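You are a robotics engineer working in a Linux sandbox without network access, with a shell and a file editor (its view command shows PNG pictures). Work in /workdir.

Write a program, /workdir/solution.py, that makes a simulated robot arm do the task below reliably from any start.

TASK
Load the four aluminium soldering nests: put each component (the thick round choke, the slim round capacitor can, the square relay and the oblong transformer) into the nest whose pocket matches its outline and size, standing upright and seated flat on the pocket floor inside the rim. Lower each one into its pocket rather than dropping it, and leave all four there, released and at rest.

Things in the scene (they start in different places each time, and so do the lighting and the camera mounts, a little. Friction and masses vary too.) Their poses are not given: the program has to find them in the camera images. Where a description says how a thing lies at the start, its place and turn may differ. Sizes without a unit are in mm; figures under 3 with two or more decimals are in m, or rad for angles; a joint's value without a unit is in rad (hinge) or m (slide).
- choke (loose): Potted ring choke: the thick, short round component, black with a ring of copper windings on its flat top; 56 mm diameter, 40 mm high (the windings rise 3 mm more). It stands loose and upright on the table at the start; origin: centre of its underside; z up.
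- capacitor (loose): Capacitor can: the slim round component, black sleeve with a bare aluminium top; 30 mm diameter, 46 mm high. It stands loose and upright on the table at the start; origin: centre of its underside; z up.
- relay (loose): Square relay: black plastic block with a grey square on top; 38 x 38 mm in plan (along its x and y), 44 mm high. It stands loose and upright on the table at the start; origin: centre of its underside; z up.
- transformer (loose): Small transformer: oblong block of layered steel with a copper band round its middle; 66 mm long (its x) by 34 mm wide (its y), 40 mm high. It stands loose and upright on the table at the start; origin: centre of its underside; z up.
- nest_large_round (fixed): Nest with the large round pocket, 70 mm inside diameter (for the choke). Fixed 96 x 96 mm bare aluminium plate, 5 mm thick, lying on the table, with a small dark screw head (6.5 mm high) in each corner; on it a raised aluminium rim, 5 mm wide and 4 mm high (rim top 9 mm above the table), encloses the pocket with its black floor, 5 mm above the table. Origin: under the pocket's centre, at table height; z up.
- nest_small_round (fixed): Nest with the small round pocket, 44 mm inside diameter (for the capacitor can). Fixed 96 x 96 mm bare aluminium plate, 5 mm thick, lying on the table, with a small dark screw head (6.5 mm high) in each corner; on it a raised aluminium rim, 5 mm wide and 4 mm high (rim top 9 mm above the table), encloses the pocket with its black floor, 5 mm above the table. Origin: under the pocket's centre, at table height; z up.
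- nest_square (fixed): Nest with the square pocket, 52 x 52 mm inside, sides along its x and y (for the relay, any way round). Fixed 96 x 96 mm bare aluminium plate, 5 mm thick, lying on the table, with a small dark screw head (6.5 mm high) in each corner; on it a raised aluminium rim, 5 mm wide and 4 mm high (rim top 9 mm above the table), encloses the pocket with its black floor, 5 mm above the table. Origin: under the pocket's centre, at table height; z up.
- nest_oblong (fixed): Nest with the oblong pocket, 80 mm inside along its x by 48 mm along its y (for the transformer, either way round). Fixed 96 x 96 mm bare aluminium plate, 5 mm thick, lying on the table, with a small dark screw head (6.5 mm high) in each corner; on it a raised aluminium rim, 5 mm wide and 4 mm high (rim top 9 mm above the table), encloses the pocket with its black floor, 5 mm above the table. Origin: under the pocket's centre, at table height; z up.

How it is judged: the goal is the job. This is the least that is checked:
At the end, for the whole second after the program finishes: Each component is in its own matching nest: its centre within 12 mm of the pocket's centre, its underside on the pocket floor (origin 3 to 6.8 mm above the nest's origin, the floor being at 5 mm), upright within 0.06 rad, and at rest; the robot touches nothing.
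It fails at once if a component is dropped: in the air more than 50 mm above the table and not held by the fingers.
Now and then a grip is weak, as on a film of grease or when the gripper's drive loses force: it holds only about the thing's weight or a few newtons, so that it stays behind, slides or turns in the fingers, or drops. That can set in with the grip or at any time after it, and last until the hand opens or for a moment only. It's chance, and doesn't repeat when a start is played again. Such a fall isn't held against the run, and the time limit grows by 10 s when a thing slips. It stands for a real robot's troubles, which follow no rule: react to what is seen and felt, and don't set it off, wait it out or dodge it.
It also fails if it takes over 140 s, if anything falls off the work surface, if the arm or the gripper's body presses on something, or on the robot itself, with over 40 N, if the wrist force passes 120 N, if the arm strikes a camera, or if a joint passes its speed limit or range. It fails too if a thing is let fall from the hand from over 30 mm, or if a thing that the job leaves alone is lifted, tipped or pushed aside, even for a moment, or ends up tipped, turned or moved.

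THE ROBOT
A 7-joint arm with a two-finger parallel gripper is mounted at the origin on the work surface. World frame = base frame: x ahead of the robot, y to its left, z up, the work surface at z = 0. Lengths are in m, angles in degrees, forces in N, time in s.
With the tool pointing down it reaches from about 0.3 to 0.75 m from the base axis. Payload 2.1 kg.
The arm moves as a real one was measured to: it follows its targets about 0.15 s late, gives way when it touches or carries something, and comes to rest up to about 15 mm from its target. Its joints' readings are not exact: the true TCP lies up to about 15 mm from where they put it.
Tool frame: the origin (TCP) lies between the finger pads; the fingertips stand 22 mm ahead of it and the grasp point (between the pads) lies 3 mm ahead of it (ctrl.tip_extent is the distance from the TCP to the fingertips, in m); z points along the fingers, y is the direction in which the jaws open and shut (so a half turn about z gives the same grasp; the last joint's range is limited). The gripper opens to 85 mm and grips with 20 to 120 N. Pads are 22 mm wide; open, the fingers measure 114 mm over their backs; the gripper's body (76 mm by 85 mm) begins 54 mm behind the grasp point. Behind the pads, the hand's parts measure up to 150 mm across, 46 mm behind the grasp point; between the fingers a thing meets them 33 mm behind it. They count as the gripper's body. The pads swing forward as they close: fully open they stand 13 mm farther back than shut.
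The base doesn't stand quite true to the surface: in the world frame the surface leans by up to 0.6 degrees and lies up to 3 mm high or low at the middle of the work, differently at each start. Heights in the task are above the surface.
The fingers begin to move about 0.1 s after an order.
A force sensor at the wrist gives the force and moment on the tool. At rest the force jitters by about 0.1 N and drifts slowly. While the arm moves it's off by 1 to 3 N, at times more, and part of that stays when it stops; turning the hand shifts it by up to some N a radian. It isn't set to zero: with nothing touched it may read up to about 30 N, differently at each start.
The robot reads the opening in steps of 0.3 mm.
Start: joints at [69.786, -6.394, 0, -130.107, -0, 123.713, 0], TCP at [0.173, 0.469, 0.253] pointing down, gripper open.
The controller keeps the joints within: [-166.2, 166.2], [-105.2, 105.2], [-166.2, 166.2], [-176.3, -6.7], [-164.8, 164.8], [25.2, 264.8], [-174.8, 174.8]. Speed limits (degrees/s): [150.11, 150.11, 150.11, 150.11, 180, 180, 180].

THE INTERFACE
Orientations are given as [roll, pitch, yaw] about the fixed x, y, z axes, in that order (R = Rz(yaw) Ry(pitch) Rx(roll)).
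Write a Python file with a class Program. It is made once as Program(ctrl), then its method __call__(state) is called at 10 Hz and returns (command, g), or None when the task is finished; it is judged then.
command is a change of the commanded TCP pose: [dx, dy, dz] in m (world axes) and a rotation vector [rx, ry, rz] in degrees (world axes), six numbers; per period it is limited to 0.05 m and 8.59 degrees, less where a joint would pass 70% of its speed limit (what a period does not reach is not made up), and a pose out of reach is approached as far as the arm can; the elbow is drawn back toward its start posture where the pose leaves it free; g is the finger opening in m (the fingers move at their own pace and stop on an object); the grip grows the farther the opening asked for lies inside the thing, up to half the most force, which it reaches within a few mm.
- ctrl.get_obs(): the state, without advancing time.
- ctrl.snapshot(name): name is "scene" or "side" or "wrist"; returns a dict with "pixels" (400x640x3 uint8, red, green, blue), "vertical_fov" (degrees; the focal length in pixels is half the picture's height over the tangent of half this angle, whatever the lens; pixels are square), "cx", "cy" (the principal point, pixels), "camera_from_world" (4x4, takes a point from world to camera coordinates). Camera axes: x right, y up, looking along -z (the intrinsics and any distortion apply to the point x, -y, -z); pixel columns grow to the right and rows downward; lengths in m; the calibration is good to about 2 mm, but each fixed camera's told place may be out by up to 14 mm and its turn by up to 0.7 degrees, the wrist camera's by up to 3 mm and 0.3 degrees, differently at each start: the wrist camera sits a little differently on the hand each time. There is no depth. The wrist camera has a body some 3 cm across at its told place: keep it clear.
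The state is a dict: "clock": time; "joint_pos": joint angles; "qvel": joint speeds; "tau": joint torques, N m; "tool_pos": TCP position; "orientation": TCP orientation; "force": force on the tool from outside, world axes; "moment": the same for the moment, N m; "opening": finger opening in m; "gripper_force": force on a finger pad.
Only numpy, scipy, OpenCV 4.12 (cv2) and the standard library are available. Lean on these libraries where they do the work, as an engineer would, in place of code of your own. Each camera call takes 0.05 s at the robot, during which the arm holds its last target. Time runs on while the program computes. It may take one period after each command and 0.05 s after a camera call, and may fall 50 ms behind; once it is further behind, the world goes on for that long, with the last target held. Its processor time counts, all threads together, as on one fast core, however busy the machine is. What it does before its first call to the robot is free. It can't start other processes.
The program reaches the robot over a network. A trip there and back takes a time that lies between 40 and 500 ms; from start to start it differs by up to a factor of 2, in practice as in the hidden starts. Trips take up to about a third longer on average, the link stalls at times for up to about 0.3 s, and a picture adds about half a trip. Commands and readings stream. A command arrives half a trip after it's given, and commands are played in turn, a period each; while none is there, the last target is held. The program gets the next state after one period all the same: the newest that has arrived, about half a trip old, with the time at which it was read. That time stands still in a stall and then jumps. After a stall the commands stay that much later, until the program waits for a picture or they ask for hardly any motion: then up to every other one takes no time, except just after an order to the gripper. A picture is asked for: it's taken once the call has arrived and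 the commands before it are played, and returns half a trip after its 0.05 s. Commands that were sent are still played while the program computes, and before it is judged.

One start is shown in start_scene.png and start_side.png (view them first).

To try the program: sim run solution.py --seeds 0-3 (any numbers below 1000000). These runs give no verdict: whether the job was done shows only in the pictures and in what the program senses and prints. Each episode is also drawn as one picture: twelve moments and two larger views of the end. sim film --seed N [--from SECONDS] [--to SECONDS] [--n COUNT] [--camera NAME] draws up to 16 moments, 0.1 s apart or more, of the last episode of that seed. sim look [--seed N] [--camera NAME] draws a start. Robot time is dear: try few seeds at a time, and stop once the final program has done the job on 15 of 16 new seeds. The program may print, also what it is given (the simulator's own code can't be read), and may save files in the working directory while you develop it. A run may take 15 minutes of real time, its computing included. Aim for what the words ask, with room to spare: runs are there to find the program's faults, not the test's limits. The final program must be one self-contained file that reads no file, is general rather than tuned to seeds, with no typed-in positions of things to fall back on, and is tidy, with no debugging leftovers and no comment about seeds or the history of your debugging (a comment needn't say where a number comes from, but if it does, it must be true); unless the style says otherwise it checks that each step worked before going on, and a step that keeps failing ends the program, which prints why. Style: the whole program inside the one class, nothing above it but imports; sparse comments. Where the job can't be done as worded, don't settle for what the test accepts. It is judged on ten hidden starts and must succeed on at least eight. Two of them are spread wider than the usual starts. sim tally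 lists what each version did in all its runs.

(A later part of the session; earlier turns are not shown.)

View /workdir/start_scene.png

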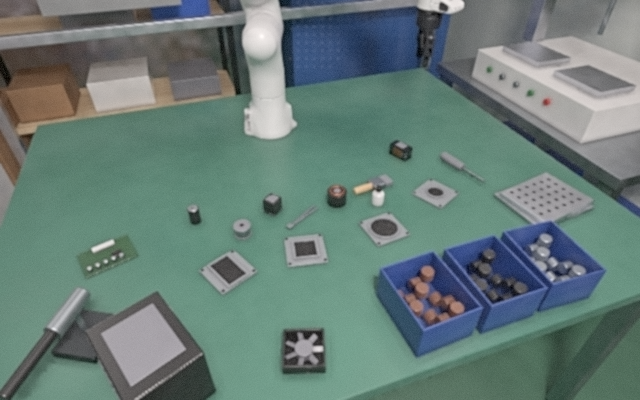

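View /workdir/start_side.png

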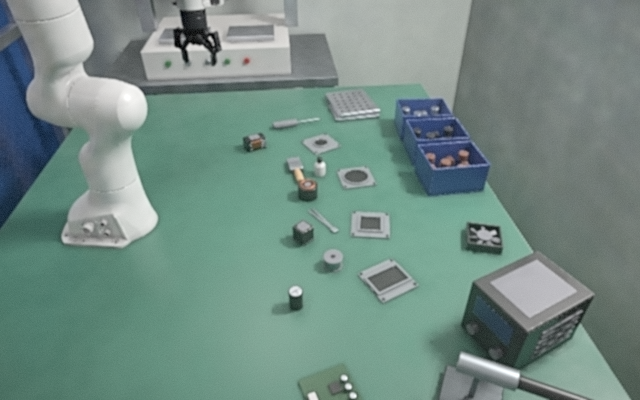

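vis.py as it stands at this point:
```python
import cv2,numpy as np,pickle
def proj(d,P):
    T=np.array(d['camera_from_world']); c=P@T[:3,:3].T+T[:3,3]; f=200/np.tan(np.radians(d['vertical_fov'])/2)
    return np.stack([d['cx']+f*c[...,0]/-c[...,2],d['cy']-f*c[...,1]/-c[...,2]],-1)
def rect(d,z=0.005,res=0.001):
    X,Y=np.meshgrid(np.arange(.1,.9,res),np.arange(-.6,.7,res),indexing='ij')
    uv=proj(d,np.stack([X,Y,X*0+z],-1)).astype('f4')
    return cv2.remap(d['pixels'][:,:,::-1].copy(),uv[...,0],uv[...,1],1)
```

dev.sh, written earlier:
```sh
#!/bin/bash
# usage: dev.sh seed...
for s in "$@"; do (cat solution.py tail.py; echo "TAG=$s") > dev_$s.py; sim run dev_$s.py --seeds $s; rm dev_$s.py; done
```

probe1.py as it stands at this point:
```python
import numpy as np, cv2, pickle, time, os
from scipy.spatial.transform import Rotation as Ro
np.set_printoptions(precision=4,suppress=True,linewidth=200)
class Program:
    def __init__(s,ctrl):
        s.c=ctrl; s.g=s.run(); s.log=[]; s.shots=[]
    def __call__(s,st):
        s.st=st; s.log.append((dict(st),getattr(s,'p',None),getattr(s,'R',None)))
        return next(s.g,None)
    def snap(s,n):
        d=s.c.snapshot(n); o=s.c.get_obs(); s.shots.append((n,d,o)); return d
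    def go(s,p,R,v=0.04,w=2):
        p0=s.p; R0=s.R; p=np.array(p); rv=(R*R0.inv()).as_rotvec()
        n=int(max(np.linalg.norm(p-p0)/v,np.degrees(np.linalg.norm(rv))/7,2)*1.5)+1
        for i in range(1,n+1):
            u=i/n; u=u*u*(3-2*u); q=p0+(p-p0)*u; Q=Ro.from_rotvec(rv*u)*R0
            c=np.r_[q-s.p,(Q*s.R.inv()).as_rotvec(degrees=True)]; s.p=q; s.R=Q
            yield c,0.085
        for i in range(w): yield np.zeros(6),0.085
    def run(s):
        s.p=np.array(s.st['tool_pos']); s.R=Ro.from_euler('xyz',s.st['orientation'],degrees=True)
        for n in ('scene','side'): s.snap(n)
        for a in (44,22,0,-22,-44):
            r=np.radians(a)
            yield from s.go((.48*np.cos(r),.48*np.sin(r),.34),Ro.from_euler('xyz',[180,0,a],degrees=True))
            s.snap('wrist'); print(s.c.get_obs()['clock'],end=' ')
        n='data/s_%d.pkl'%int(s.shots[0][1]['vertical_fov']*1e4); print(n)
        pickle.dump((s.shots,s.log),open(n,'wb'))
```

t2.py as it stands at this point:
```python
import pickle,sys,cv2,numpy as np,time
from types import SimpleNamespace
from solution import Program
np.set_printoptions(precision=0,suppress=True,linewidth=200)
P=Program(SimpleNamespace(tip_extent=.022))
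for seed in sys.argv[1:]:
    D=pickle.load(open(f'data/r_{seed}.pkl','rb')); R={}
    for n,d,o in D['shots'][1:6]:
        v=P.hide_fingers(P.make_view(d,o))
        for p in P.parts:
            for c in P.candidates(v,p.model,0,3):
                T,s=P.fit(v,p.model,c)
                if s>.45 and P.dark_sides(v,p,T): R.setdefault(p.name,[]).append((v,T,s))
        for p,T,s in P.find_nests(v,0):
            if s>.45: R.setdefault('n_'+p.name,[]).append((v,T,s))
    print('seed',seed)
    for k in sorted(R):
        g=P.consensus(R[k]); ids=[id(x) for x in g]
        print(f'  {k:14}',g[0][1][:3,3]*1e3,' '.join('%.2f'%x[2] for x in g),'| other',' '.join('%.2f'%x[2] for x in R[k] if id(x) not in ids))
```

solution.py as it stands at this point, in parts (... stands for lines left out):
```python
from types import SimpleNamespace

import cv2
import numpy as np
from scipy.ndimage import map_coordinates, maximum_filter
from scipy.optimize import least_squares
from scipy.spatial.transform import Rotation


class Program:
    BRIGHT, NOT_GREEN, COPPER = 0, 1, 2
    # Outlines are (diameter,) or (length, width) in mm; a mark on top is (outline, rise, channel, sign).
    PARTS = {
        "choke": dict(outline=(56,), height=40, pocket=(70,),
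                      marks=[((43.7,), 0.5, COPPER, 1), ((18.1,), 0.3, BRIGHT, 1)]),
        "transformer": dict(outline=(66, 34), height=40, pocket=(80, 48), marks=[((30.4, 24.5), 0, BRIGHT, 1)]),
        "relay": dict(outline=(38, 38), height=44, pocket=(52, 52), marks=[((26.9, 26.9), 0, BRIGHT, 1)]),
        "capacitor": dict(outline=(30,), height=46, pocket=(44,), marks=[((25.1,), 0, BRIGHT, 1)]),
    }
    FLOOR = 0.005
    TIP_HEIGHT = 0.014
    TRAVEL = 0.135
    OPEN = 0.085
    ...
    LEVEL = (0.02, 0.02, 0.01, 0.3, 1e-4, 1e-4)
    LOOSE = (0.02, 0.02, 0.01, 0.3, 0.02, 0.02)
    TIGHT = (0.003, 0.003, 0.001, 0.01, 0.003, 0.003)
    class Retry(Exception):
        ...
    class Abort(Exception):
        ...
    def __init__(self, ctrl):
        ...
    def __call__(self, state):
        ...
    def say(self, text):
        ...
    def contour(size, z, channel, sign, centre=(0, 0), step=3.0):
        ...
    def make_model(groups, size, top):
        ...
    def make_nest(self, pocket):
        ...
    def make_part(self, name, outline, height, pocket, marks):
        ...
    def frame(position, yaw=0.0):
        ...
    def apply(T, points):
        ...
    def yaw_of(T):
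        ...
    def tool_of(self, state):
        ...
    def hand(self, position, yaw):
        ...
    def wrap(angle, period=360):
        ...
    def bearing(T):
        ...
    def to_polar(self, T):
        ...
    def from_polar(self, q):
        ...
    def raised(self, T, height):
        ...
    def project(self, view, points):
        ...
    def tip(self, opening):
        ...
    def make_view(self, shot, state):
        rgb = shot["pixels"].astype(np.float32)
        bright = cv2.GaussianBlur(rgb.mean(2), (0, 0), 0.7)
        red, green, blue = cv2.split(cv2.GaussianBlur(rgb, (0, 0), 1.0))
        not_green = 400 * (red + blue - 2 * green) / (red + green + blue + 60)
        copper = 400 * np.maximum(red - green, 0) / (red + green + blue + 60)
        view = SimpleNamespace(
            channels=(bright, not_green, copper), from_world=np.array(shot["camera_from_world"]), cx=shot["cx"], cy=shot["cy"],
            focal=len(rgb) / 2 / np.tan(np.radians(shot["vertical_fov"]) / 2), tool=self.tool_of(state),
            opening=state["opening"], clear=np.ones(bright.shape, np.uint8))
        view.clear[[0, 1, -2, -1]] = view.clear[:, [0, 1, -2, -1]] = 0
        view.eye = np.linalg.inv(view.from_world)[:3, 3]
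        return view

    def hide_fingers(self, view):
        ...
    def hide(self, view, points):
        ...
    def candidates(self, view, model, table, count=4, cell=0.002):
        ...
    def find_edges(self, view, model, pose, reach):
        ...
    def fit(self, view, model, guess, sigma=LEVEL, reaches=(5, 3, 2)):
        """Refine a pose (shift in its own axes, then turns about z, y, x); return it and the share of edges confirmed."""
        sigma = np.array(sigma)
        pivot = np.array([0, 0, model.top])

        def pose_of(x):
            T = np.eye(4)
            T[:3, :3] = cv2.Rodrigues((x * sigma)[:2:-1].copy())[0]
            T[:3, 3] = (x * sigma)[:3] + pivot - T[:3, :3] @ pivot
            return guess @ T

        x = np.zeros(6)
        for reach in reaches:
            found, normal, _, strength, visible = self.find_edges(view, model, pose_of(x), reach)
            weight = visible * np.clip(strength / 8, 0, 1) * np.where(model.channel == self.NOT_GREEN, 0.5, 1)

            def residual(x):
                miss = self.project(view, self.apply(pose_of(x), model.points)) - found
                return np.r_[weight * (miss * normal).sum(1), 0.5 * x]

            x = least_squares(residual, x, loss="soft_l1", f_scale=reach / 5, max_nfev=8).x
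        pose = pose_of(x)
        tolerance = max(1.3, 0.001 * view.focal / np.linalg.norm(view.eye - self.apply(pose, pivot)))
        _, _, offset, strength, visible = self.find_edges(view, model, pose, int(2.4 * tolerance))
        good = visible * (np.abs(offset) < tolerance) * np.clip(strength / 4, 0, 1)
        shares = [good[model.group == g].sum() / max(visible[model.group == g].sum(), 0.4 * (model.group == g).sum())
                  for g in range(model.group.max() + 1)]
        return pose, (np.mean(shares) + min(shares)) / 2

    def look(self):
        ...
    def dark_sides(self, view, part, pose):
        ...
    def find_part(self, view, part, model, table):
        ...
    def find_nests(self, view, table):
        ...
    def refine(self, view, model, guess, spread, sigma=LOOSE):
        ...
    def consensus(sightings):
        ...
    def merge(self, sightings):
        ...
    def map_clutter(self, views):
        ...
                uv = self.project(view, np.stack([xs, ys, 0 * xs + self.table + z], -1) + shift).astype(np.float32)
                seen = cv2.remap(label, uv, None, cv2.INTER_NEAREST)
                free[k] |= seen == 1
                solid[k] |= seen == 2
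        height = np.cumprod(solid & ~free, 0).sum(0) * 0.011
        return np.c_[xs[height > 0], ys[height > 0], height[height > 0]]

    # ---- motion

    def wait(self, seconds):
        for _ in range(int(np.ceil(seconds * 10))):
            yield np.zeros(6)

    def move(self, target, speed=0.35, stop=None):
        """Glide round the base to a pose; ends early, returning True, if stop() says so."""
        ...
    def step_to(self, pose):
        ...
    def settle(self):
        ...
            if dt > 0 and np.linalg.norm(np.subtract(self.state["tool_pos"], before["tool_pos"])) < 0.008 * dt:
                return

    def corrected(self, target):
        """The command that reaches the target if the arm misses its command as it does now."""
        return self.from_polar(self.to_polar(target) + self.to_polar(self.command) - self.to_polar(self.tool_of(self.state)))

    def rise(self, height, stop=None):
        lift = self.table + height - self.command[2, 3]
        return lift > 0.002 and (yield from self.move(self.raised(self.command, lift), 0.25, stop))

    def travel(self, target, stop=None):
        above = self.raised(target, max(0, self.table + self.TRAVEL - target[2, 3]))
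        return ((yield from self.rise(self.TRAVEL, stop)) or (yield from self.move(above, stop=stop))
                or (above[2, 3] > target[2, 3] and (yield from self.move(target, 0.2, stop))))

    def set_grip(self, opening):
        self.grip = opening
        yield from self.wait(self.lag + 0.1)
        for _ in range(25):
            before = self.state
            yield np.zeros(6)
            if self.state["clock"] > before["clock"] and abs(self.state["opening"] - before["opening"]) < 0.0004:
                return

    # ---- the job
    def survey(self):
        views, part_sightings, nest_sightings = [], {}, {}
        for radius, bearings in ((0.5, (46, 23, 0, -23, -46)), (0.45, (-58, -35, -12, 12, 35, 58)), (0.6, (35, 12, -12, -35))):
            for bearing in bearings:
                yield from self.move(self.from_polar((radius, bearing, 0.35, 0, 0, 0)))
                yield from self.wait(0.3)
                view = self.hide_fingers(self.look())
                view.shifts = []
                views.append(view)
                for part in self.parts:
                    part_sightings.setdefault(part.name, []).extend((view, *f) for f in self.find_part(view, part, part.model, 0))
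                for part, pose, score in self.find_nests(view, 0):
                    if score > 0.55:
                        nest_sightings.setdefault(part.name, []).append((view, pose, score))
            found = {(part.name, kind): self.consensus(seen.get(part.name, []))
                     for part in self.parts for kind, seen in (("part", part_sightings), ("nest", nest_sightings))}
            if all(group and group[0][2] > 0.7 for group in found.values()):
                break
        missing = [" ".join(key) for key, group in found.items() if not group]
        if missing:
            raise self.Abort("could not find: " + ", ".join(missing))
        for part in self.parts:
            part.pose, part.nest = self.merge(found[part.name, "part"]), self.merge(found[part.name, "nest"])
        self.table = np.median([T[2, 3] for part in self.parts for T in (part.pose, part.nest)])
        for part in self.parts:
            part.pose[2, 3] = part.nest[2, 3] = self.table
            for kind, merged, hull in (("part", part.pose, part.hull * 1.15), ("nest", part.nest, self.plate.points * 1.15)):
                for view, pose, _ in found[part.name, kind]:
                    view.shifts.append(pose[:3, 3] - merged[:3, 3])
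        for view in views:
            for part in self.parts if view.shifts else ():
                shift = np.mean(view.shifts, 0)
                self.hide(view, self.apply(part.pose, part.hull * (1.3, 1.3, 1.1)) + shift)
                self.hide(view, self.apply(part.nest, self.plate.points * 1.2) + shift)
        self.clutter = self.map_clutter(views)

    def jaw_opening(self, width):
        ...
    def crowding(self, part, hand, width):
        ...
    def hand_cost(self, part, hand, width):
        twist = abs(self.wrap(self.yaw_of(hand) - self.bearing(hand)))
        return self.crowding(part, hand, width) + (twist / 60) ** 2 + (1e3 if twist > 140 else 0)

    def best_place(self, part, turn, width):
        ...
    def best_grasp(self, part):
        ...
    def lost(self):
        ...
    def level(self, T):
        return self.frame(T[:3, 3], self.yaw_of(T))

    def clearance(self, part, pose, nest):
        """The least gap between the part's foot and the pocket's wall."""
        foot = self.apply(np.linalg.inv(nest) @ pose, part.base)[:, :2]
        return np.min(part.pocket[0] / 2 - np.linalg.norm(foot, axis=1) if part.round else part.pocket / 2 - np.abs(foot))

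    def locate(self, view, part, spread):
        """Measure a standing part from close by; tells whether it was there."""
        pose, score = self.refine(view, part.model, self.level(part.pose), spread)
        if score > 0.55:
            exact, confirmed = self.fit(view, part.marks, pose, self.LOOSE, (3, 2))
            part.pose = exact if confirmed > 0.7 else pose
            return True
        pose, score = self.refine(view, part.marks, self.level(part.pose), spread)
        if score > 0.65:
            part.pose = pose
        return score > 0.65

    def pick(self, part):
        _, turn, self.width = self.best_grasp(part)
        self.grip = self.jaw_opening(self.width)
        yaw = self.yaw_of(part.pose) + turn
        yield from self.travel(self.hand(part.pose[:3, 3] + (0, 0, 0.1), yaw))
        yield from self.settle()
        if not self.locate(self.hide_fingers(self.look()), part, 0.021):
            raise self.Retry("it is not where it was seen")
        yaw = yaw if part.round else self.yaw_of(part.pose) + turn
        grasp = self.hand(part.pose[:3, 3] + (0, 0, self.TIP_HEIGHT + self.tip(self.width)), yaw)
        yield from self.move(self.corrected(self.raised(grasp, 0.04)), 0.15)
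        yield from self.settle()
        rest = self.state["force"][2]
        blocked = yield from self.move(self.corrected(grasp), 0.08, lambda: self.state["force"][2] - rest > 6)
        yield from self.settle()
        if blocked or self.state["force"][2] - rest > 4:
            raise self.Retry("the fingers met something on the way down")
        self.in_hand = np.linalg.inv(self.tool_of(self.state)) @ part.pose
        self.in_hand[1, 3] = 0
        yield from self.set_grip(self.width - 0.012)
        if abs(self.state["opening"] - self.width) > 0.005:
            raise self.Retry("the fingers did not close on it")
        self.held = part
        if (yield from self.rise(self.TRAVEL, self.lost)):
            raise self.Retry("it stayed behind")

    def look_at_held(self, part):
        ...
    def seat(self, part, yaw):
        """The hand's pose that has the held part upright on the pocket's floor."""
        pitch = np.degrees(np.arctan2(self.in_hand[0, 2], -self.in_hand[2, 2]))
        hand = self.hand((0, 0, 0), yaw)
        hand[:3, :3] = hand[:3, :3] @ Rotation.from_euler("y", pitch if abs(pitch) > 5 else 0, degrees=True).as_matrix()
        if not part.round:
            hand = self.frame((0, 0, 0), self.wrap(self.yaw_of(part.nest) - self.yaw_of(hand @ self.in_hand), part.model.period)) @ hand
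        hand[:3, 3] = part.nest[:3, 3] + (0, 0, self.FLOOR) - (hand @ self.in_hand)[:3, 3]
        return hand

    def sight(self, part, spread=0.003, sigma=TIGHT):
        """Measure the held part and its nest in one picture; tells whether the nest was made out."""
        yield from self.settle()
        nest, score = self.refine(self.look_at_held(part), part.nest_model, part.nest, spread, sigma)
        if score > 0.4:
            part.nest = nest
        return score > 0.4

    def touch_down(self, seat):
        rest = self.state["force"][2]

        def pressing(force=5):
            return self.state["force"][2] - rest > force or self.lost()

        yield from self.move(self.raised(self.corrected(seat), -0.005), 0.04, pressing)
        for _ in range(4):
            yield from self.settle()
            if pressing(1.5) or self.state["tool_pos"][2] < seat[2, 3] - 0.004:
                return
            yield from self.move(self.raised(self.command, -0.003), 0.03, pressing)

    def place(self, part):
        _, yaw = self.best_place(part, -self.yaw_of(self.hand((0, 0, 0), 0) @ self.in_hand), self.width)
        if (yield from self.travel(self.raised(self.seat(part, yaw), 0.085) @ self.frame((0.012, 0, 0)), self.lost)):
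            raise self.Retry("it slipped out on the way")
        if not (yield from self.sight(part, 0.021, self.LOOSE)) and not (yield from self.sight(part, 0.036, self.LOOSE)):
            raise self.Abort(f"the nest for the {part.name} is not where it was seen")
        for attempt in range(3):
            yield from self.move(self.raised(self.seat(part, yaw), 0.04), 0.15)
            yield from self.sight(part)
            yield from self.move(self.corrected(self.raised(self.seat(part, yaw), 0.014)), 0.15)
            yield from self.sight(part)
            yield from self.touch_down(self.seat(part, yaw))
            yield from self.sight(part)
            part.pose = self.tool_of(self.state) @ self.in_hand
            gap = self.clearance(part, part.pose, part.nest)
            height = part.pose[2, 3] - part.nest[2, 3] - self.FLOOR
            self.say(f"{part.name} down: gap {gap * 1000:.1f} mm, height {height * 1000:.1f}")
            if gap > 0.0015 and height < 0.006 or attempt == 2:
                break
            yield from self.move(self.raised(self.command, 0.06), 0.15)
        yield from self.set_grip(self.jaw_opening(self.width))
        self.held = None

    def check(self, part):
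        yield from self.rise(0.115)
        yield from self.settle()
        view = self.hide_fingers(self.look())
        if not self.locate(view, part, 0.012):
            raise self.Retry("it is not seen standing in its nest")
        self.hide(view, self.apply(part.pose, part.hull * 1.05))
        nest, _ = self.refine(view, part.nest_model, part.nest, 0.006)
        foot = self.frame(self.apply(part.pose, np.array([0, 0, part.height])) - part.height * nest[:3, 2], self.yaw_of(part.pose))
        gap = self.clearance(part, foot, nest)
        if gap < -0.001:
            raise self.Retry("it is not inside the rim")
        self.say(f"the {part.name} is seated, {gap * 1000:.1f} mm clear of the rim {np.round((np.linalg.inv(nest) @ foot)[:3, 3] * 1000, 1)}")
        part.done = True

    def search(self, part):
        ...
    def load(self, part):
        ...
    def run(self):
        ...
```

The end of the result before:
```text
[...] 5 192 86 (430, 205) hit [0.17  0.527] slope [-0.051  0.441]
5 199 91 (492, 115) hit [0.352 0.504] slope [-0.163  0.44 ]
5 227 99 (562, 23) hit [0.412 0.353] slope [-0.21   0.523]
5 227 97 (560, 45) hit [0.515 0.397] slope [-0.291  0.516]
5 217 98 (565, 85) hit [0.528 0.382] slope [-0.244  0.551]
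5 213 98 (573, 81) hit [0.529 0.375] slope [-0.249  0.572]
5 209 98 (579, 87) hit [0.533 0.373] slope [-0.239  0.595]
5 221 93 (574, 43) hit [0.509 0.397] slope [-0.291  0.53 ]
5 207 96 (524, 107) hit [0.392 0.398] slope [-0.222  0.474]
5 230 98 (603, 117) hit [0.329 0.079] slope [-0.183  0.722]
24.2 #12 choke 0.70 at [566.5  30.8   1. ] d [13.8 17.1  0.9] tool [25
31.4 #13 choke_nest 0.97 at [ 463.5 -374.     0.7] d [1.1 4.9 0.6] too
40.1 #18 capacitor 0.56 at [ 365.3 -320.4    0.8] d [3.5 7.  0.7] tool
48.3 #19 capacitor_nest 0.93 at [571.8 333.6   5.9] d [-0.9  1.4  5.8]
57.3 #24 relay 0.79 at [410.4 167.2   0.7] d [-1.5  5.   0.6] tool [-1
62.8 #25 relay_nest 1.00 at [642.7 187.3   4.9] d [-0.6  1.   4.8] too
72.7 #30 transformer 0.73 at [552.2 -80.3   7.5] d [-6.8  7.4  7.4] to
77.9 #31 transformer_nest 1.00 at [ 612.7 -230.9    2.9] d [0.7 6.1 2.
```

```bash
cd /workdir; python3 - <<'E'
s=open('probe1.py').read()
i=s.index("        for n in ('scene'")
s=s[:i]+'''        for x,y,z in [(.572,.334,.005),(.643,.187,.005),(.41,.167,.045),(.566,.031,.04),(.552,-.08,.04)]:
            sl=np.array([.18,.88-.68*y]); yaw=np.arctan2(sl[1],sl[0]); u=sl/np.linalg.norm(sl)
            for k in (1,.72):
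                cam=np.array([x,y])-k*sl*(.24-z)
                yield from s.go((*(cam+.078*u),.118),Ro.from_euler('xyz',[180,0,np.degrees(yaw)],degrees=True),w=5)
                s.snap('wrist')
        pickle.dump((s.shots,s.log),open('data/g2.pkl','wb'))
'''
open('probe3.py','w').write(s)
E
sim run probe3.py --seeds 2; python3 -c "
from vis import *
S,L=pickle.load(open('data/g2.pkl','rb'))
z=[d['pixels'][150:400,180:470,::-1] for n,d,o in S]
cv2.imwrite('m.png',np.vstack([np.hstack(z[0::2]),np.hstack(z[1::2])]))"
```

View /workdir/m.png

```text
seed 2: ran (16.22 s)
  peaks (forces smoothed over 0.04 s; joint_speed as a share of its limit): {'wrist_N': 2.83, 'joint_speed': 0.52}
seed 2 drawn, picture: /workdir/pics/film_18_2.png
1 run
```

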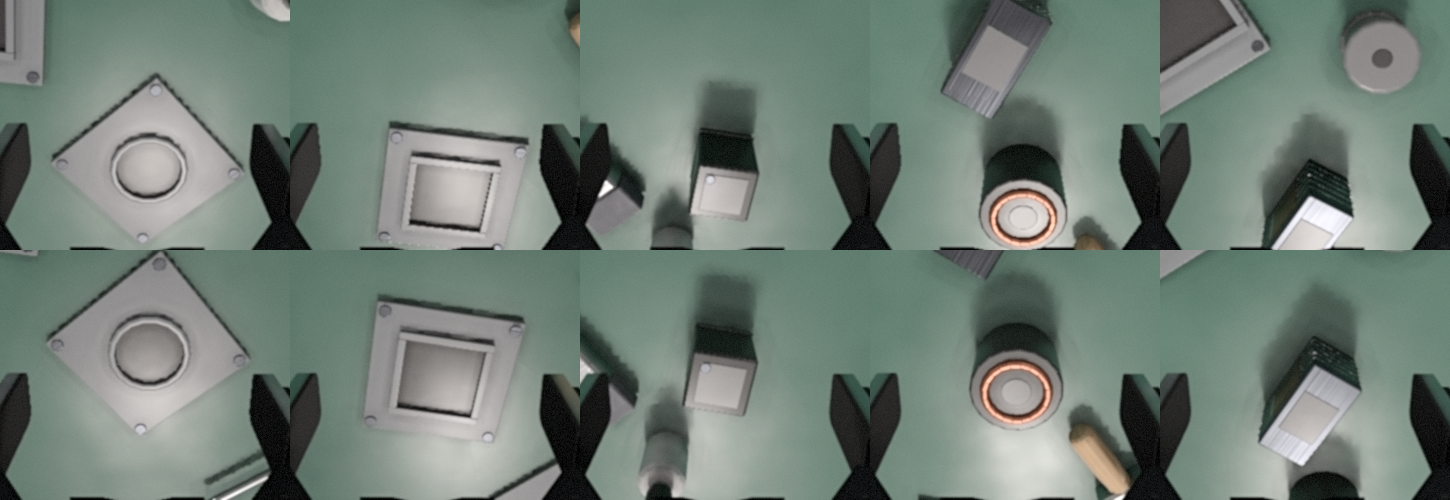

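```bash
cd /workdir; python3 - <<'E'
s=open('solution.py').read()
def rep(a,b):
    global s
    assert a in s, a
    s=s.replace(a,b)
def between(a,b,new):
    global s
    i=s.index(a); j=s.index(b,i); s=s[:i]+new+s[j:]
rep("not_green = 400 * (red + blue - 2 * green) / (red + green + blue + 60)","not_green = np.minimum(red + blue - 2 * green, 10)")
rep("copper = 400 * np.maximum(red - green, 0) / (red + green + blue + 60)","copper = np.maximum(red - green, 0)")
rep("marks=[((43.7,), 0.5, COPPER, 1), ((18.1,), 0.3, BRIGHT, 1)]","marks=[((43.4,), 0.5, COPPER, 1), ((33,), 0.5, COPPER, -1), ((18.1,), 0.3, BRIGHT, 1)]")
rep("channels=(bright, not_green, copper), ","channels=(bright, not_green, copper), red=red, ")
rep('''    # ---- motion
''','''    def ceiling_spot(self, point, slope):
        """Where a line of sight, mirrored in the table, reaches the height of the lamps."""
        return point + 1.4 * slope

    def map_glare(self, views):
        spots, shine = [], []
        for view in views:
            rows, cols = (8 * i for i in np.nonzero(view.clear[::8, ::8]))
            rays = np.c_[cols - view.cx, view.cy - rows, np.full(len(rows), -view.focal)] @ view.from_world[:3, :3]
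            slope = rays[:, :2] / -rays[:, 2:]
            spots.append(self.ceiling_spot(view.eye[:2] + view.eye[2] * slope, slope))
            shine.append(view.red[rows, cols] / np.median(view.red))
        return cKDTree(np.vstack(spots)), np.concatenate(shine)

    def glare(self, hand):
        tree, shine = self.glare_map
        near = tree.query_ball_point(self.ceiling_spot(hand[:2, 3], 0.55 * hand[:2, 0]), 0.2)
        return max(0, np.percentile(shine[near], 35) - 1.15) if len(near) > 50 else 0

    # ---- motion
''')
rep("from scipy.spatial.transform","from scipy.spatial import cKDTree\nfrom scipy.spatial.transform")
rep("        self.clutter = self.map_clutter(views)\n","        self.clutter = self.map_clutter(views)\n        self.glare_map = self.map_glare(views)\n")
rep("(twist / 60) ** 2 + (1e3 if twist > 140 else 0)","12 * self.glare(hand) + (twist / 60) ** 2 + (1e3 if twist > 150 else 0)")
between("    def rise(","    def travel(",'''    def rise(self, height, stop=None):
        lift = self.table + height - self.command[2, 3]
        if lift < 0.002:
            return False
        if lift > 0.05:
            # Joint friction swings the hand outwards when it reverses upwards, so lead it inwards.
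            outward = np.r_[self.command[:2, 3], 0] / np.hypot(*self.command[:2, 3])
            lead = self.command.copy()
            lead[:3, 3] -= 0.008 * outward
            lead[:3, :3] = Rotation.from_rotvec(1.6 * np.cross([0, 0, 1], outward), degrees=True).as_matrix() @ lead[:3, :3]
            yield self.step_to(self.raised(lead, 0.003))
        return (yield from self.move(self.raised(self.command, lift), 0.25, stop))

''')
between("    def locate(","    def pick(",'''    def at_height(self, view, part, pose, z):
        """The upright pose at height z that has its top on the same line of sight."""
        ray = self.apply(pose, np.array([0, 0, part.height])) - view.eye
        top = view.eye + ray * (z + part.height - view.eye[2]) / ray[2]
        return self.frame(top - (0, 0, part.height), self.yaw_of(pose))

    def overlook(self):
        """Shift the hand so that the camera looks more steeply down, out of any glare."""
        q = self.to_polar(self.raised(self.command @ self.frame((0.055, 0, 0)), 0))
        q[0], q[2] = min(q[0], 0.74), self.table + self.TRAVEL
        yield from self.rise(self.TRAVEL)
        yield from self.move(self.from_polar(q))

    def locate(self, part, spread):
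        """Measure a standing part from close by; returns the view, or None if the part is not there."""
        results = []
        for second_look in (False, True):
            if second_look:
                yield from self.overlook()
            yield from self.settle()
            view = self.hide_fingers(self.look())
            pose, score = self.refine(view, part.model, self.level(part.pose), spread)
            exact, confirmed = (self.fit(view, part.marks, pose, self.LOOSE, (3, 2)) if score > 0.6
                                else self.refine(view, part.marks, self.level(part.pose), spread))
            results += [(confirmed, exact, view), (score - 0.05, pose, view)]
            if confirmed > 0.85:
                del results[-1]
                break
        score, pose, view = max(results, key=lambda r: r[0])
        if score < 0.62:
            return None
        part.pose = self.at_height(view, part, pose, np.clip(pose[2, 3], self.table - 0.006, self.table + 0.014))
        return view

''')
rep('''        yield from self.settle()
        if not self.locate(self.hide_fingers(self.look()), part, 0.021):''','''        if not (yield from self.locate(part, 0.021)):''')
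rep('''        yield from self.move(self.corrected(self.raised(grasp, 0.04)), 0.15)
''','''        if np.linalg.norm(grasp[:2, 3] - self.command[:2, 3]) > 0.035:
            yield from self.move(self.raised(grasp, 0.08))
            yield from self.move(self.raised(grasp, 0.04), 0.15)
        else:
            yield from self.move(self.corrected(self.raised(grasp, 0.04)), 0.15)
''')
rep("self.in_hand = np.linalg.inv(self.tool_of(self.state)) @ part.pose\n        self.in_hand[1, 3] = 0\n","self.in_hand = np.linalg.inv(self.tool_of(self.state)) @ part.pose\n        self.in_hand[1, 3] = self.lean = 0\n")
rep('''        if score > 0.55:
            self.in_hand = np.linalg.inv(view.tool) @ pose
''','''        if score > 0.65:
            self.in_hand = np.linalg.inv(view.tool) @ pose
            pitch = np.degrees(np.arctan2(self.in_hand[0, 2], -self.in_hand[2, 2]))
            if abs(pitch - self.lean) > 7:
                self.say(f"the {part.name} has turned by {pitch:.0f} degrees in the fingers")
                self.lean = pitch
''')
rep('''        pitch = np.degrees(np.arctan2(self.in_hand[0, 2], -self.in_hand[2, 2]))
        hand = self.hand''','''        hand = self.hand''')
rep("pitch if abs(pitch) > 5 else 0","self.lean")
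between("    def sight(","    def touch_down",'''    def sight(self, part, spread=0.003, sigma=TIGHT):
        """Measure the held part and its nest in one picture; returns how well the nest matched."""
        yield from self.settle()
        nest, score = self.refine(self.look_at_held(part), part.nest_model, part.nest, spread, sigma)
        if score > 0.5:
            part.nest = nest
        return score

    def carry(self, motion):
        if (yield from motion) or self.lost():
            raise self.Retry("it slipped out of the fingers")

''')
between("        if (yield from self.travel(self.raised(self.seat","            part.pose = self.tool_of",'''        yield from self.carry(self.travel(self.raised(self.seat(part, yaw), 0.085) @ self.frame((0.012, 0, 0)), self.lost))
        score = yield from self.sight(part, 0.021, self.LOOSE)
        if score < 0.75:
            yield from self.overlook()
            if max(score, (yield from self.sight(part, 0.03, self.LOOSE))) <= 0.5:
                raise self.Abort(f"the nest for the {part.name} is not where it was seen")
            yield from self.carry(self.move(self.raised(self.seat(part, yaw), 0.085), stop=self.lost))
        for attempt in range(3):
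            yield from self.carry(self.move(self.raised(self.seat(part, yaw), 0.04), 0.15, self.lost))
            yield from self.sight(part)
            yield from self.carry(self.move(self.corrected(self.raised(self.seat(part, yaw), 0.014)), 0.15, self.lost))
            yield from self.sight(part)
            yield from self.touch_down(self.seat(part, yaw))
            yield from self.sight(part)
''')
rep("            yield from self.move(self.raised(self.command, 0.06), 0.15)\n","            yield from self.carry(self.rise(0.11, self.lost))\n")
rep('''        if (yield from self.rise(self.TRAVEL, self.lost)):
            raise self.Retry("it stayed behind")
''','''        yield from self.carry(self.rise(self.TRAVEL, self.lost))
''')
between("        yield from self.settle()\n        view = self.hide_fingers(self.look())\n        if not self.locate","        if gap < -0.001",'''        view = yield from self.locate(part, 0.012)
        if not view:
            raise self.Retry("it is not seen standing in its nest")
        self.hide(view, self.apply(part.pose, part.hull * 1.05))
        nest, _ = self.refine(view, part.nest_model, part.nest, 0.006)
        foot = self.at_height(view, part, part.pose, nest[2, 3] + self.FLOOR)
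        foot[:3, 3] += part.height * ((0, 0, 1) - nest[:3, 2])
        gap = self.clearance(part, foot, self.level(nest))
''')
open('solution.py','w').write(s)
E
python3 t2.py 1 2 3 4 5 6 | grep -v n_; cat > cal3.py <<'E'
import pickle,sys,cv2,numpy as np
from types import SimpleNamespace
from solution import Program
np.set_printoptions(precision=2,suppress=True,linewidth=200)
P=Program(SimpleNamespace(tip_extent=.022)); p=P.parts[0]
for seed in sys.argv[1:]:
    D=pickle.load(open(f'data/r_{seed}.pkl','rb'))
    for i,nm,g,T,sc in D['fits']:
        if nm not in('choke_marks','choke'): continue
        n,d,o=D['shots'][i]; v=P.make_view(d,o); B,sb=P.fit(v,p.marks,T,(.02,.02,.02,.3,.03,.03),(5,3,2,2)); m=p.marks
        f,n,o,s,vis=P.find_edges(v,m,B,3)
        print(seed,i,nm,'%.2f'%sb,'z %.1f was %.1f'%(B[2,3]*1e3,T[2,3]*1e3),np.degrees((np.linalg.inv(v.tool)@B)[:2,2]),np.array([np.median(o[(m.group==g)]) for g in range(3)]))
E
python3 cal3.py 1 2 3 5 6
```

```text
seed 1
  capacitor      [ 499. -207.    4.] 0.94 0.91 0.91 | other 
  choke          [ 421. -139.   -2.] 0.96 0.94 | other 
  relay          [535. -40.   4.] 0.91 0.87 0.86 | other 
  transformer    [379. 256.  -6.] 0.83 0.77 | other 0.63 0.50
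seed 2
  capacitor      [ 359. -327.    0.] 1.00 0.96 | other 0.46 0.47 0.45 0.46 0.45
  choke          [575.  19.   1.] 0.69 0.68 0.61 | other 
  relay          [413. 161.   1.] 0.95 0.94 0.88 | other 
  transformer    [542. -89.   2.] 0.94 0.92 0.91 0.88 | other 0.51
seed 3
  capacitor      [ 343. -352.    0.] 1.00 0.95 | other 0.59 0.47 0.53 0.49
  choke          [521. 108.   3.] 0.82 0.77 0.55 | other 
  relay          [363. 325.  -1.] 0.94 0.90 | other 
  transformer    [ 441. -184.    3.] 1.00 0.97 0.77 | other 
seed 4
  capacitor      [ 430. -186.    4.] 1.00 0.98 0.95 | other 0.55 0.54 0.54 0.55
  choke          [ 515. -210.    2.] 0.80 0.63 0.52 | other 
  relay          [376. 276.   4.] 0.99 0.98 | other 
  transformer    [422.  67.   5.] 0.95 0.95 | other 0.50 0.49
seed 5
  capacitor      [543.  25.   4.] 1.00 0.98 0.96 | other 
  choke          [520. 343.   5.] 0.64 0.58 0.58 | other 
  relay          [446. -54.  -0.] 1.00 0.99 0.92 | other 0.46
  transformer    [ 480. -338.   10.] 0.99 0.97 | other 0.63 0.51
seed 6
  capacitor      [581.  23.  10.] 1.00 0.96 0.95 | other 0.52
  choke          [ 416. -359.    5.] 0.95 0.88 | other 
  relay          [458. 410.  14.] 0.95 0.92 | other 
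  transformer    [ 541. -114.   13.] 0.94 0.93 0.85 | other 0.54 0.65
1 6 choke 1.00 z -1.6 was -2.1 [-1.31 -0.19] [-0.36  0.45  0.47]
1 7 choke_marks 0.93 z 90.2 was 91.7 [-2.54 -0.82] [-0.12 -0.13  0.71]
1 8 choke_marks 0.90 z 40.6 was 42.0 [-2.42 -0.84] [-0.03 -0.19  0.81]
1 9 choke_marks 0.91 z 25.2 was 26.3 [-2.55 -0.83] [-0.14 -0.17  0.7 ]
1 10 choke_marks 0.89 z 6.0 was 7.1 [-2.64 -0.89] [-0.12  0.01  0.67]
1 11 choke_marks 1.00 z 4.2 was 4.3 [ 1.88 -1.12] [-0.23  0.32  0.57]
2 12 choke 1.00 z -2.5 was 1.0 [-1.54 -0.35] [-0.16  0.31  0.37]
2 13 choke_marks 0.95 z 85.4 was 87.2 [-1.84 -1.72] [ 0.06 -0.7   0.53]
2 14 choke_marks 0.99 z 38.4 was 39.9 [-1.59 -1.7 ] [ 0.05 -0.51  0.41]
2 15 choke_marks 0.91 z 19.9 was 21.7 [-1.74 -1.62] [-0.01 -0.3   0.46]
2 16 choke_marks 0.95 z 2.8 was 4.4 [-1.97 -1.85] [-0.09 -0.49  0.51]
2 17 choke 1.00 z 1.5 was 6.8 [ 1.11 -1.83] [-0.32 -0.08  0.48]
2 17 choke_marks 1.00 z 0.4 was 6.7 [ 0.39 -1.77] [-0.06  0.01  0.53]
3 22 choke 0.96 z -3.2 was 3.6 [-3.05  0.83] [-0.36  0.36  1.04]
3 23 choke_marks 0.97 z 88.1 was 90.7 [-2.93  0.15] [-0.08 -0.58  1.02]
3 24 choke_marks 0.97 z 40.9 was 43.5 [-3.17 -0.03] [-0.09 -0.5   1.07]
3 25 choke_marks 0.97 z 22.9 was 25.4 [-3.04  0.02] [-0.01 -0.48  0.93]
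3 26 choke_marks 0.98 z 7.9 was 10.0 [-2.78 -0.33] [-0.03 -0.77  1.1 ]
3 27 choke 1.00 z 5.1 was 12.5 [ 0.03 -0.09] [-0.18  0.14  0.92]
3 27 choke_marks 1.00 z 5.2 was 12.7 [ 0.02 -0.29] [-0.23  0.11  0.9 ]
5 28 choke 1.00 z -0.2 was 3.2 [-1.5  -0.13] [-0.21  0.28  0.88]
5 29 choke_marks 0.92 z 86.8 was 88.7 [-3.28 -1.06] [-0.27 -0.06  1.07]
5 30 choke_marks 0.92 z 37.0 was 38.6 [-3.28 -1.31] [-0.22 -0.01  1.08]
5 31 choke_marks 0.93 z 18.9 was 20.5 [-3.31 -0.88] [-0.24 -0.04  1.09]
5 32 choke_marks 0.91 z 1.7 was 3.5 [-3.1  -0.79] [-0.35 -0.05  1.12]
5 33 choke 1.00 z -1.5 was 3.2 [ 0.49 -2.01] [-0.23  0.18  0.97]
5 33 choke_marks 1.00 z -1.3 was 3.3 [ 0.38 -2.12] [-0.33  0.3   0.99]
6 6 choke 1.00 z 4.1 was 4.7 [-1.13 -0.77] [ 0.11 -0.56  0.47]
6 7 choke_marks 0.94 z 91.5 was 92.8 [-1.22 -1.32] [ 0.22 -1.    0.54]
6 8 choke_marks 0.94 z 46.2 was 46.7 [-1.13 -1.56] [ 0.28 -1.    0.64]
6 9 choke_marks 0.94 z 28.9 was 30.7 [-1.08 -1.34] [ 0.28 -1.    0.68]
6 10 choke_marks 0.98 z 10.5 was 11.9 [-1.46 -1.41] [ 0.24 -1.    0.59]
6 11 choke_marks 1.00 z 9.0 was 10.1 [ 0.59 -1.52] [ 0.16 -0.62  0.46]
```

```bash
cd /workdir; sed -i 's/((43.4,), 0.5, COPPER, 1), ((33,), 0.5, COPPER, -1), ((18.1,), 0.3/((42.8,), 0.5, COPPER, 1), ((32.6,), 0.5, COPPER, -1), ((18.2,), 0.3/' solution.py; cat > t3.py <<'E'
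import pickle,sys,cv2,numpy as np
from types import SimpleNamespace
from solution import Program
np.set_printoptions(precision=2,suppress=True,linewidth=200)
P=Program(SimpleNamespace(tip_extent=.022)); p=P.parts[0]; out=[]
for seed in sys.argv[1:]:
    D=pickle.load(open(f'data/r_{seed}.pkl','rb'))
    for n,d,o in D['shots'][1:6]:
        v=P.hide_fingers(P.make_view(d,o))
        for T,s in P.find_part(v,p,p.model,0):
            m=p.model; f,n,o,st,vis=P.find_edges(v,m,T,3)
            print(seed,'%.2f'%s,*[np.percentile(o[m.group==g],[20,50,80]) for g in range(4)],np.array([np.percentile(st[m.group==g],30) for g in range(4)]))
            u=P.project(v,T[:3,3]+(0,0,.04)); out.append(cv2.resize(np.vstack([cv2.getRectSubPix(d['pixels'][...,::-1].copy(),(70,70),tuple(u)),cv2.cvtColor(np.clip(cv2.getRectSubPix(v.channels[1],(70,70),tuple(u))*3+200,0,255).astype('u1'),8)]),None,fx=3,fy=3,interpolation=2))
cv2.imwrite('m.png',np.hstack(out[:7]))
E
python3 t3.py 2 5 3
```

View /workdir/m.png

```text
2 0.65 [-1.5  -1.   -0.48] [0.32 0.54 1.  ] [-1.02 -0.92 -0.8 ] [0.07 0.24 0.37] [ 3.86  6.85  6.1  19.48]
2 0.66 [-1.5  -1.32 -0.5 ] [0.39 0.83 1.  ] [-1.22 -1.13 -0.93] [0.04 0.14 0.35] [ 4.45  8.37  7.3  21.52]
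2 0.67 [-2.   -1.   -0.06] [0.2 0.5 1. ] [-1.2  -1.   -0.78] [-0.05  0.06  0.16] [ 5.1   9.58  8.44 17.57]
5 0.61 [-1.5  -1.34 -0.41] [0.4  0.61 1.  ] [-1.34 -1.17 -1.06] [0.25 0.38 0.49] [ 3.55  7.22  5.67 20.16]
5 0.62 [-1.5  -1.18 -0.5 ] [0.35 0.75 1.09] [-1.34 -1.18 -0.93] [0.27 0.42 0.48] [ 4.25  8.41  7.05 19.25]
3 0.71 [-1.5  -1.    0.63] [0.11 0.54 1.  ] [-1.   -0.87 -0.73] [0.35 0.46 0.56] [ 3.21  7.95  6.79 22.04]
3 0.73 [-1.5  -1.   -0.65] [0.34 0.6  1.  ] [-1.1  -0.94 -0.75] [0.3  0.44 0.61] [ 4.54  8.44  7.38 23.29]
3 0.56 [-2.  -1.5 -1. ] [0.17 0.45 0.83] [-1.44 -1.01 -0.92] [0.17 0.27 0.47] [ 5.14  9.06  8.36 23.36]
```

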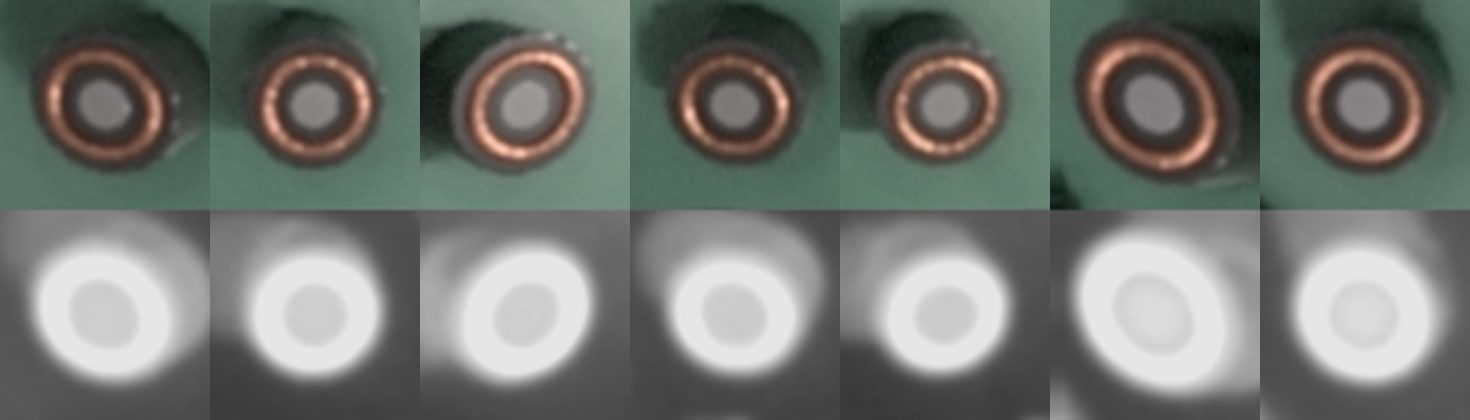

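```bash
cd /workdir; python3 - <<'E'
s=open('solution.py').read()
s=s.replace("(np.abs(offset) < tolerance) *","(np.abs(offset) < tolerance * np.where(model.channel == self.BRIGHT, 1, 1.5)) *").replace("int(2.4 * tolerance)","int(3.1 * tolerance)")
open('solution.py','w').write(s)
E
python3 t2.py 1 2 3 4 5 6 | cut -c1-100; ./dev.sh 4 7 8 9 10 11 | grep -v -e '^1 run' -e drawn -e printed
```

```text
seed 1
  capacitor      [ 499. -207.    4.] 0.94 0.94 0.91 | other 0.46 0.52 0.54
  choke          [ 421. -139.   -2.] 0.98 0.94 | other 
  n_capacitor    [ 684. -228.   12.] 1.00 0.98 0.96 | other 
  n_choke        [553. 312.   7.] 1.00 0.94 0.92 | other 
  n_relay        [ 579. -370.    5.] 0.98 0.97 | other 
  n_transformer  [637. 104.   6.] 1.00 0.98 0.85 | other 
  relay          [527. -38.  -5.] 0.94 0.91 0.89 | other 0.49 0.46
  transformer    [379. 256.  -6.] 0.82 0.76 | other 0.62 0.45 0.52
seed 2
  capacitor      [ 359. -327.    0.] 0.98 0.96 | other 0.57 0.48 0.57 0.53 0.50 0.50
  choke          [568.  18.  -1.] 0.87 0.81 0.67 | other 
  n_capacitor    [575. 335.  13.] 0.92 0.77 | other 
  n_choke        [ 466. -381.    1.] 0.96 0.96 0.83 | other 
  n_relay        [649. 193.  14.] 0.94 0.88 0.86 | other 
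  n_transformer  [ 613. -238.   -1.] 1.00 0.94 0.94 | other 
  relay          [413. 161.   1.] 0.95 0.94 0.90 | other 0.59 0.51 0.46
  transformer    [552. -88.   1.] 0.95 0.95 0.91 0.88 | other 0.53
seed 3
  capacitor      [ 343. -352.    0.] 1.00 0.95 | other 0.66 0.61 0.53 0.52 0.52 0.64 0.56
  choke          [518. 111.   9.] 0.89 0.89 0.69 0.63 | other 
  n_capacitor    [683. 174.  28.] 0.92 0.89 | other 
  n_choke        [668. -74.   7.] 0.92 0.88 0.86 | other 
  n_relay        [566. 357.  -5.] 0.80 0.78 | other 
  n_transformer  [ 558. -334.    4.] 0.98 0.94 0.86 | other 
  relay          [363. 325.  -1.] 0.94 0.91 | other 0.51 0.50 0.46
  transformer    [ 441. -184.    3.] 1.00 0.97 0.77 | other 0.53
seed 4
  capacitor      [ 438. -185.   12.] 1.00 1.00 1.00 | other 0.60 0.56 0.65 0.64 0.48 0.52 0.66 0.68 
  choke          [ 514. -208.    5.] 0.93 0.77 0.64 | other 
  n_capacitor    [506. 198.  11.] 1.00 1.00 1.00 | other 
  n_choke        [582.  -5.  10.] 1.00 1.00 0.98 | other 
  n_relay        [ 617. -269.    3.] 1.00 0.98 0.98 | other 
  n_transformer  [ 701. -101.   15.] 1.00 1.00 1.00 0.66 | other 
  relay          [376. 276.   4.] 0.99 0.98 | other 0.48 0.47
  transformer    [422.  67.   5.] 0.96 0.95 | other 0.47 0.53 0.50 0.61
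seed 5
  capacitor      [543.  25.   4.] 1.00 0.98 0.96 | other 0.50 0.53 0.48 0.46
  choke          [514. 340.   0.] 0.82 0.81 0.79 | other 
  n_capacitor    [654. 303.  14.] 1.00 0.98 0.96 | other 
  n_choke        [ 480. -231.  -10.] 0.98 0.94 0.94 | other 
  n_relay        [ 655. -112.    1.] 1.00 1.00 1.00 0.90 | other 
  n_transformer  [655. 129.   6.] 1.00 0.97 0.96 0.87 | other 
  relay          [446. -54.  -0.] 0.98 0.97 0.91 | other 0.54 0.53
  transformer    [ 480. -338.   10.] 0.99 0.97 | other 0.75 0.52
seed 6
  capacitor      [581.  23.  10.] 1.00 0.96 0.95 | other 0.56 0.48 0.47 0.48
  choke          [ 410. -353.    2.] 1.00 1.00 | other 
  n_capacitor    [613. 189.  17.] 1.00 1.00 0.98 | other 
  n_choke        [708.   6.  14.] 1.00 0.96 0.96 | other 
  n_relay        [ 541. -363.   10.] 0.99 0.98 | other 
  n_transformer  [ 653. -209.   12.] 1.00 0.94 0.91 | other 
  relay          [458. 410.  14.] 0.95 0.92 | other 0.47 0.46 0.52 0.46
  transformer    [ 541. -114.   13.] 0.96 0.96 0.85 | other 0.59 0.66
seed 4: ran (72.78 s, 3.01 s of it while the program computed)
  peaks (forces smoothed over 0.04 s; joint_speed as a share of its limit): {'wrist_N': 10.23, 'joint_speed': 0.46}
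      22.3 s  capacitor down: gap 5.1 mm, height 0.2
      24.4 s  the capacitor is seated, 4.1 mm clear of the rim [-2.6  1.3  5. ]
      39.0 s  relay down: gap 5.6 mm, height -0.3
      41.2 s  the relay is seated, 3.4 mm clear of the rim [-3.5 -0.1  5. ]
      53.6 s  choke down: gap 6.1 mm, height -1.3
      55.8 s  the choke is seated, 3.4 mm clear of the rim [-3.4  1.2  5. ]
      69.2 s  transformer down: gap 5.2 mm, height 1.1
      71.3 s  the transformer is seated, 3.2 mm clear of the rim [3.7 1.2 5. ]
      71.3 s  all four components are seated
seed 7: ran (83.52 s, 3.27 s of it while the program computed)
  peaks (forces smoothed over 0.04 s; joint_speed as a share of its limit): {'wrist_N': 9.39, 'joint_speed': 0.47}
      25.4 s  choke down: gap 6.3 mm, height -1.9
      27.8 s  the choke is seated, 2.3 mm clear of the rim [-1.6 -4.4  5. ]
      42.0 s  capacitor down: gap 5.8 mm, height 1.4
      44.6 s  the capacitor is seated, 6.4 mm clear of the rim [-0.6 -0.2  5. ]
      61.1 s  relay down: gap 6.2 mm, height -0.0
      63.4 s  the relay is seated, 3.9 mm clear of the rim [-3.  -0.8  5. ]
      79.6 s  transformer down: gap 5.8 mm, height 0.1
      82.0 s  the transformer is seated, 3.8 mm clear of the rim [-3.3 -0.2  4.9]
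      82.0 s  all four components are seated
seed 8: ran (78.93 s, 3.09 s of it while the program computed)
  peaks (forces smoothed over 0.04 s; joint_speed as a share of its limit): {'wrist_N': 10.39, 'joint_speed': 0.49}
      24.4 s  choke down: gap 5.1 mm, height -0.9
      26.6 s  the choke is seated, 2.7 mm clear of the rim [-1.7  3.9  5. ]
      38.9 s  capacitor down: gap 5.9 mm, height 0.6
      41.1 s  the capacitor is seated, 4.6 mm clear of the rim [-2.4 -0.7  5. ]
      58.5 s  relay down: gap 5.1 mm, height 0.6
      60.8 s  the relay is seated, 4.1 mm clear of the rim [-2.6  0.2  5. ]
      75.1 s  transformer down: gap 5.8 mm, height 0.6
      77.4 s  the transformer is seated, 5.0 mm clear of the rim [1.8 0.3 5.1]
      77.4 s  all four components are seated
seed 9: ran (74.33 s, 2.87 s of it while the program computed)
  peaks (forces smoothed over 0.04 s; joint_speed as a share of its limit): {'wrist_N': 10.35, 'joint_speed': 0.42}
      24.0 s  choke down: gap 5.6 mm, height -1.7
      26.3 s  the choke is seated, 2.2 mm clear of the rim [-1.8  4.5  5. ]
      41.5 s  relay down: gap 5.0 mm, height -0.8
      43.8 s  the relay is seated, 2.7 mm clear of the rim [-4.3 -1.4  5. ]
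      56.4 s  transformer down: gap 5.9 mm, height -0.4
      58.6 s  the transformer is seated, 3.4 mm clear of the rim [-3.6  0.4  5. ]
      70.5 s  capacitor down: gap 5.4 mm, height 0.6
      72.8 s  the capacitor is seated, 5.1 mm clear of the rim [-0.1  1.9  5. ]
      72.8 s  all four components are seated
seed 10: ran (78.51 s, 3.35 s of it while the program computed)
  peaks (forces smoothed over 0.04 s; joint_speed as a share of its limit): {'wrist_N': 10.01, 'joint_speed': 0.51}
      23.8 s  capacitor down: gap 5.6 mm, height 0.0
      25.9 s  the capacitor is seated, 4.8 mm clear of the rim [-1.8  1.3  5. ]
      40.3 s  choke down: gap 4.9 mm, height -2.0
      42.5 s  the choke is seated, 0.8 mm clear of the rim [2.1 5.8 5. ]
      54.7 s  relay down: gap 5.3 mm, height -0.2
      56.8 s  the relay is seated, 3.7 mm clear of the rim [-3.3 -1.1  5. ]
      74.9 s  transformer down: gap 6.1 mm, height 0.6
      77.0 s  the transformer is seated, 4.4 mm clear of the rim [-2.5 -0.7  5. ]
      77.0 s  all four components are seated
seed 11: ran (70.87 s, 3.2 s of it while the program computed)
  peaks (forces smoothed over 0.04 s; joint_speed as a share of its limit): {'wrist_N': 11.06, 'joint_speed': 0.5}
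      22.7 s  choke down: gap 4.3 mm, height -1.3
      24.9 s  the choke is seated, 1.2 mm clear of the rim [-5.5 -1.8  5.1]
      37.4 s  relay down: gap 5.5 mm, height -0.3
      39.6 s  the relay is seated, 3.5 mm clear of the rim [-3.2 -0.6  5.1]
      52.5 s  capacitor down: gap 6.1 mm, height 0.1
      54.9 s  the capacitor is seated, 4.3 mm clear of the rim [-2.5 -0.6  5.1]
      67.2 s  transformer down: gap 5.3 mm, height 1.1
      69.4 s  the transformer is seated, 4.1 mm clear of the rim [2.8 1.2 5. ]
      69.4 s  all four components are seated
```

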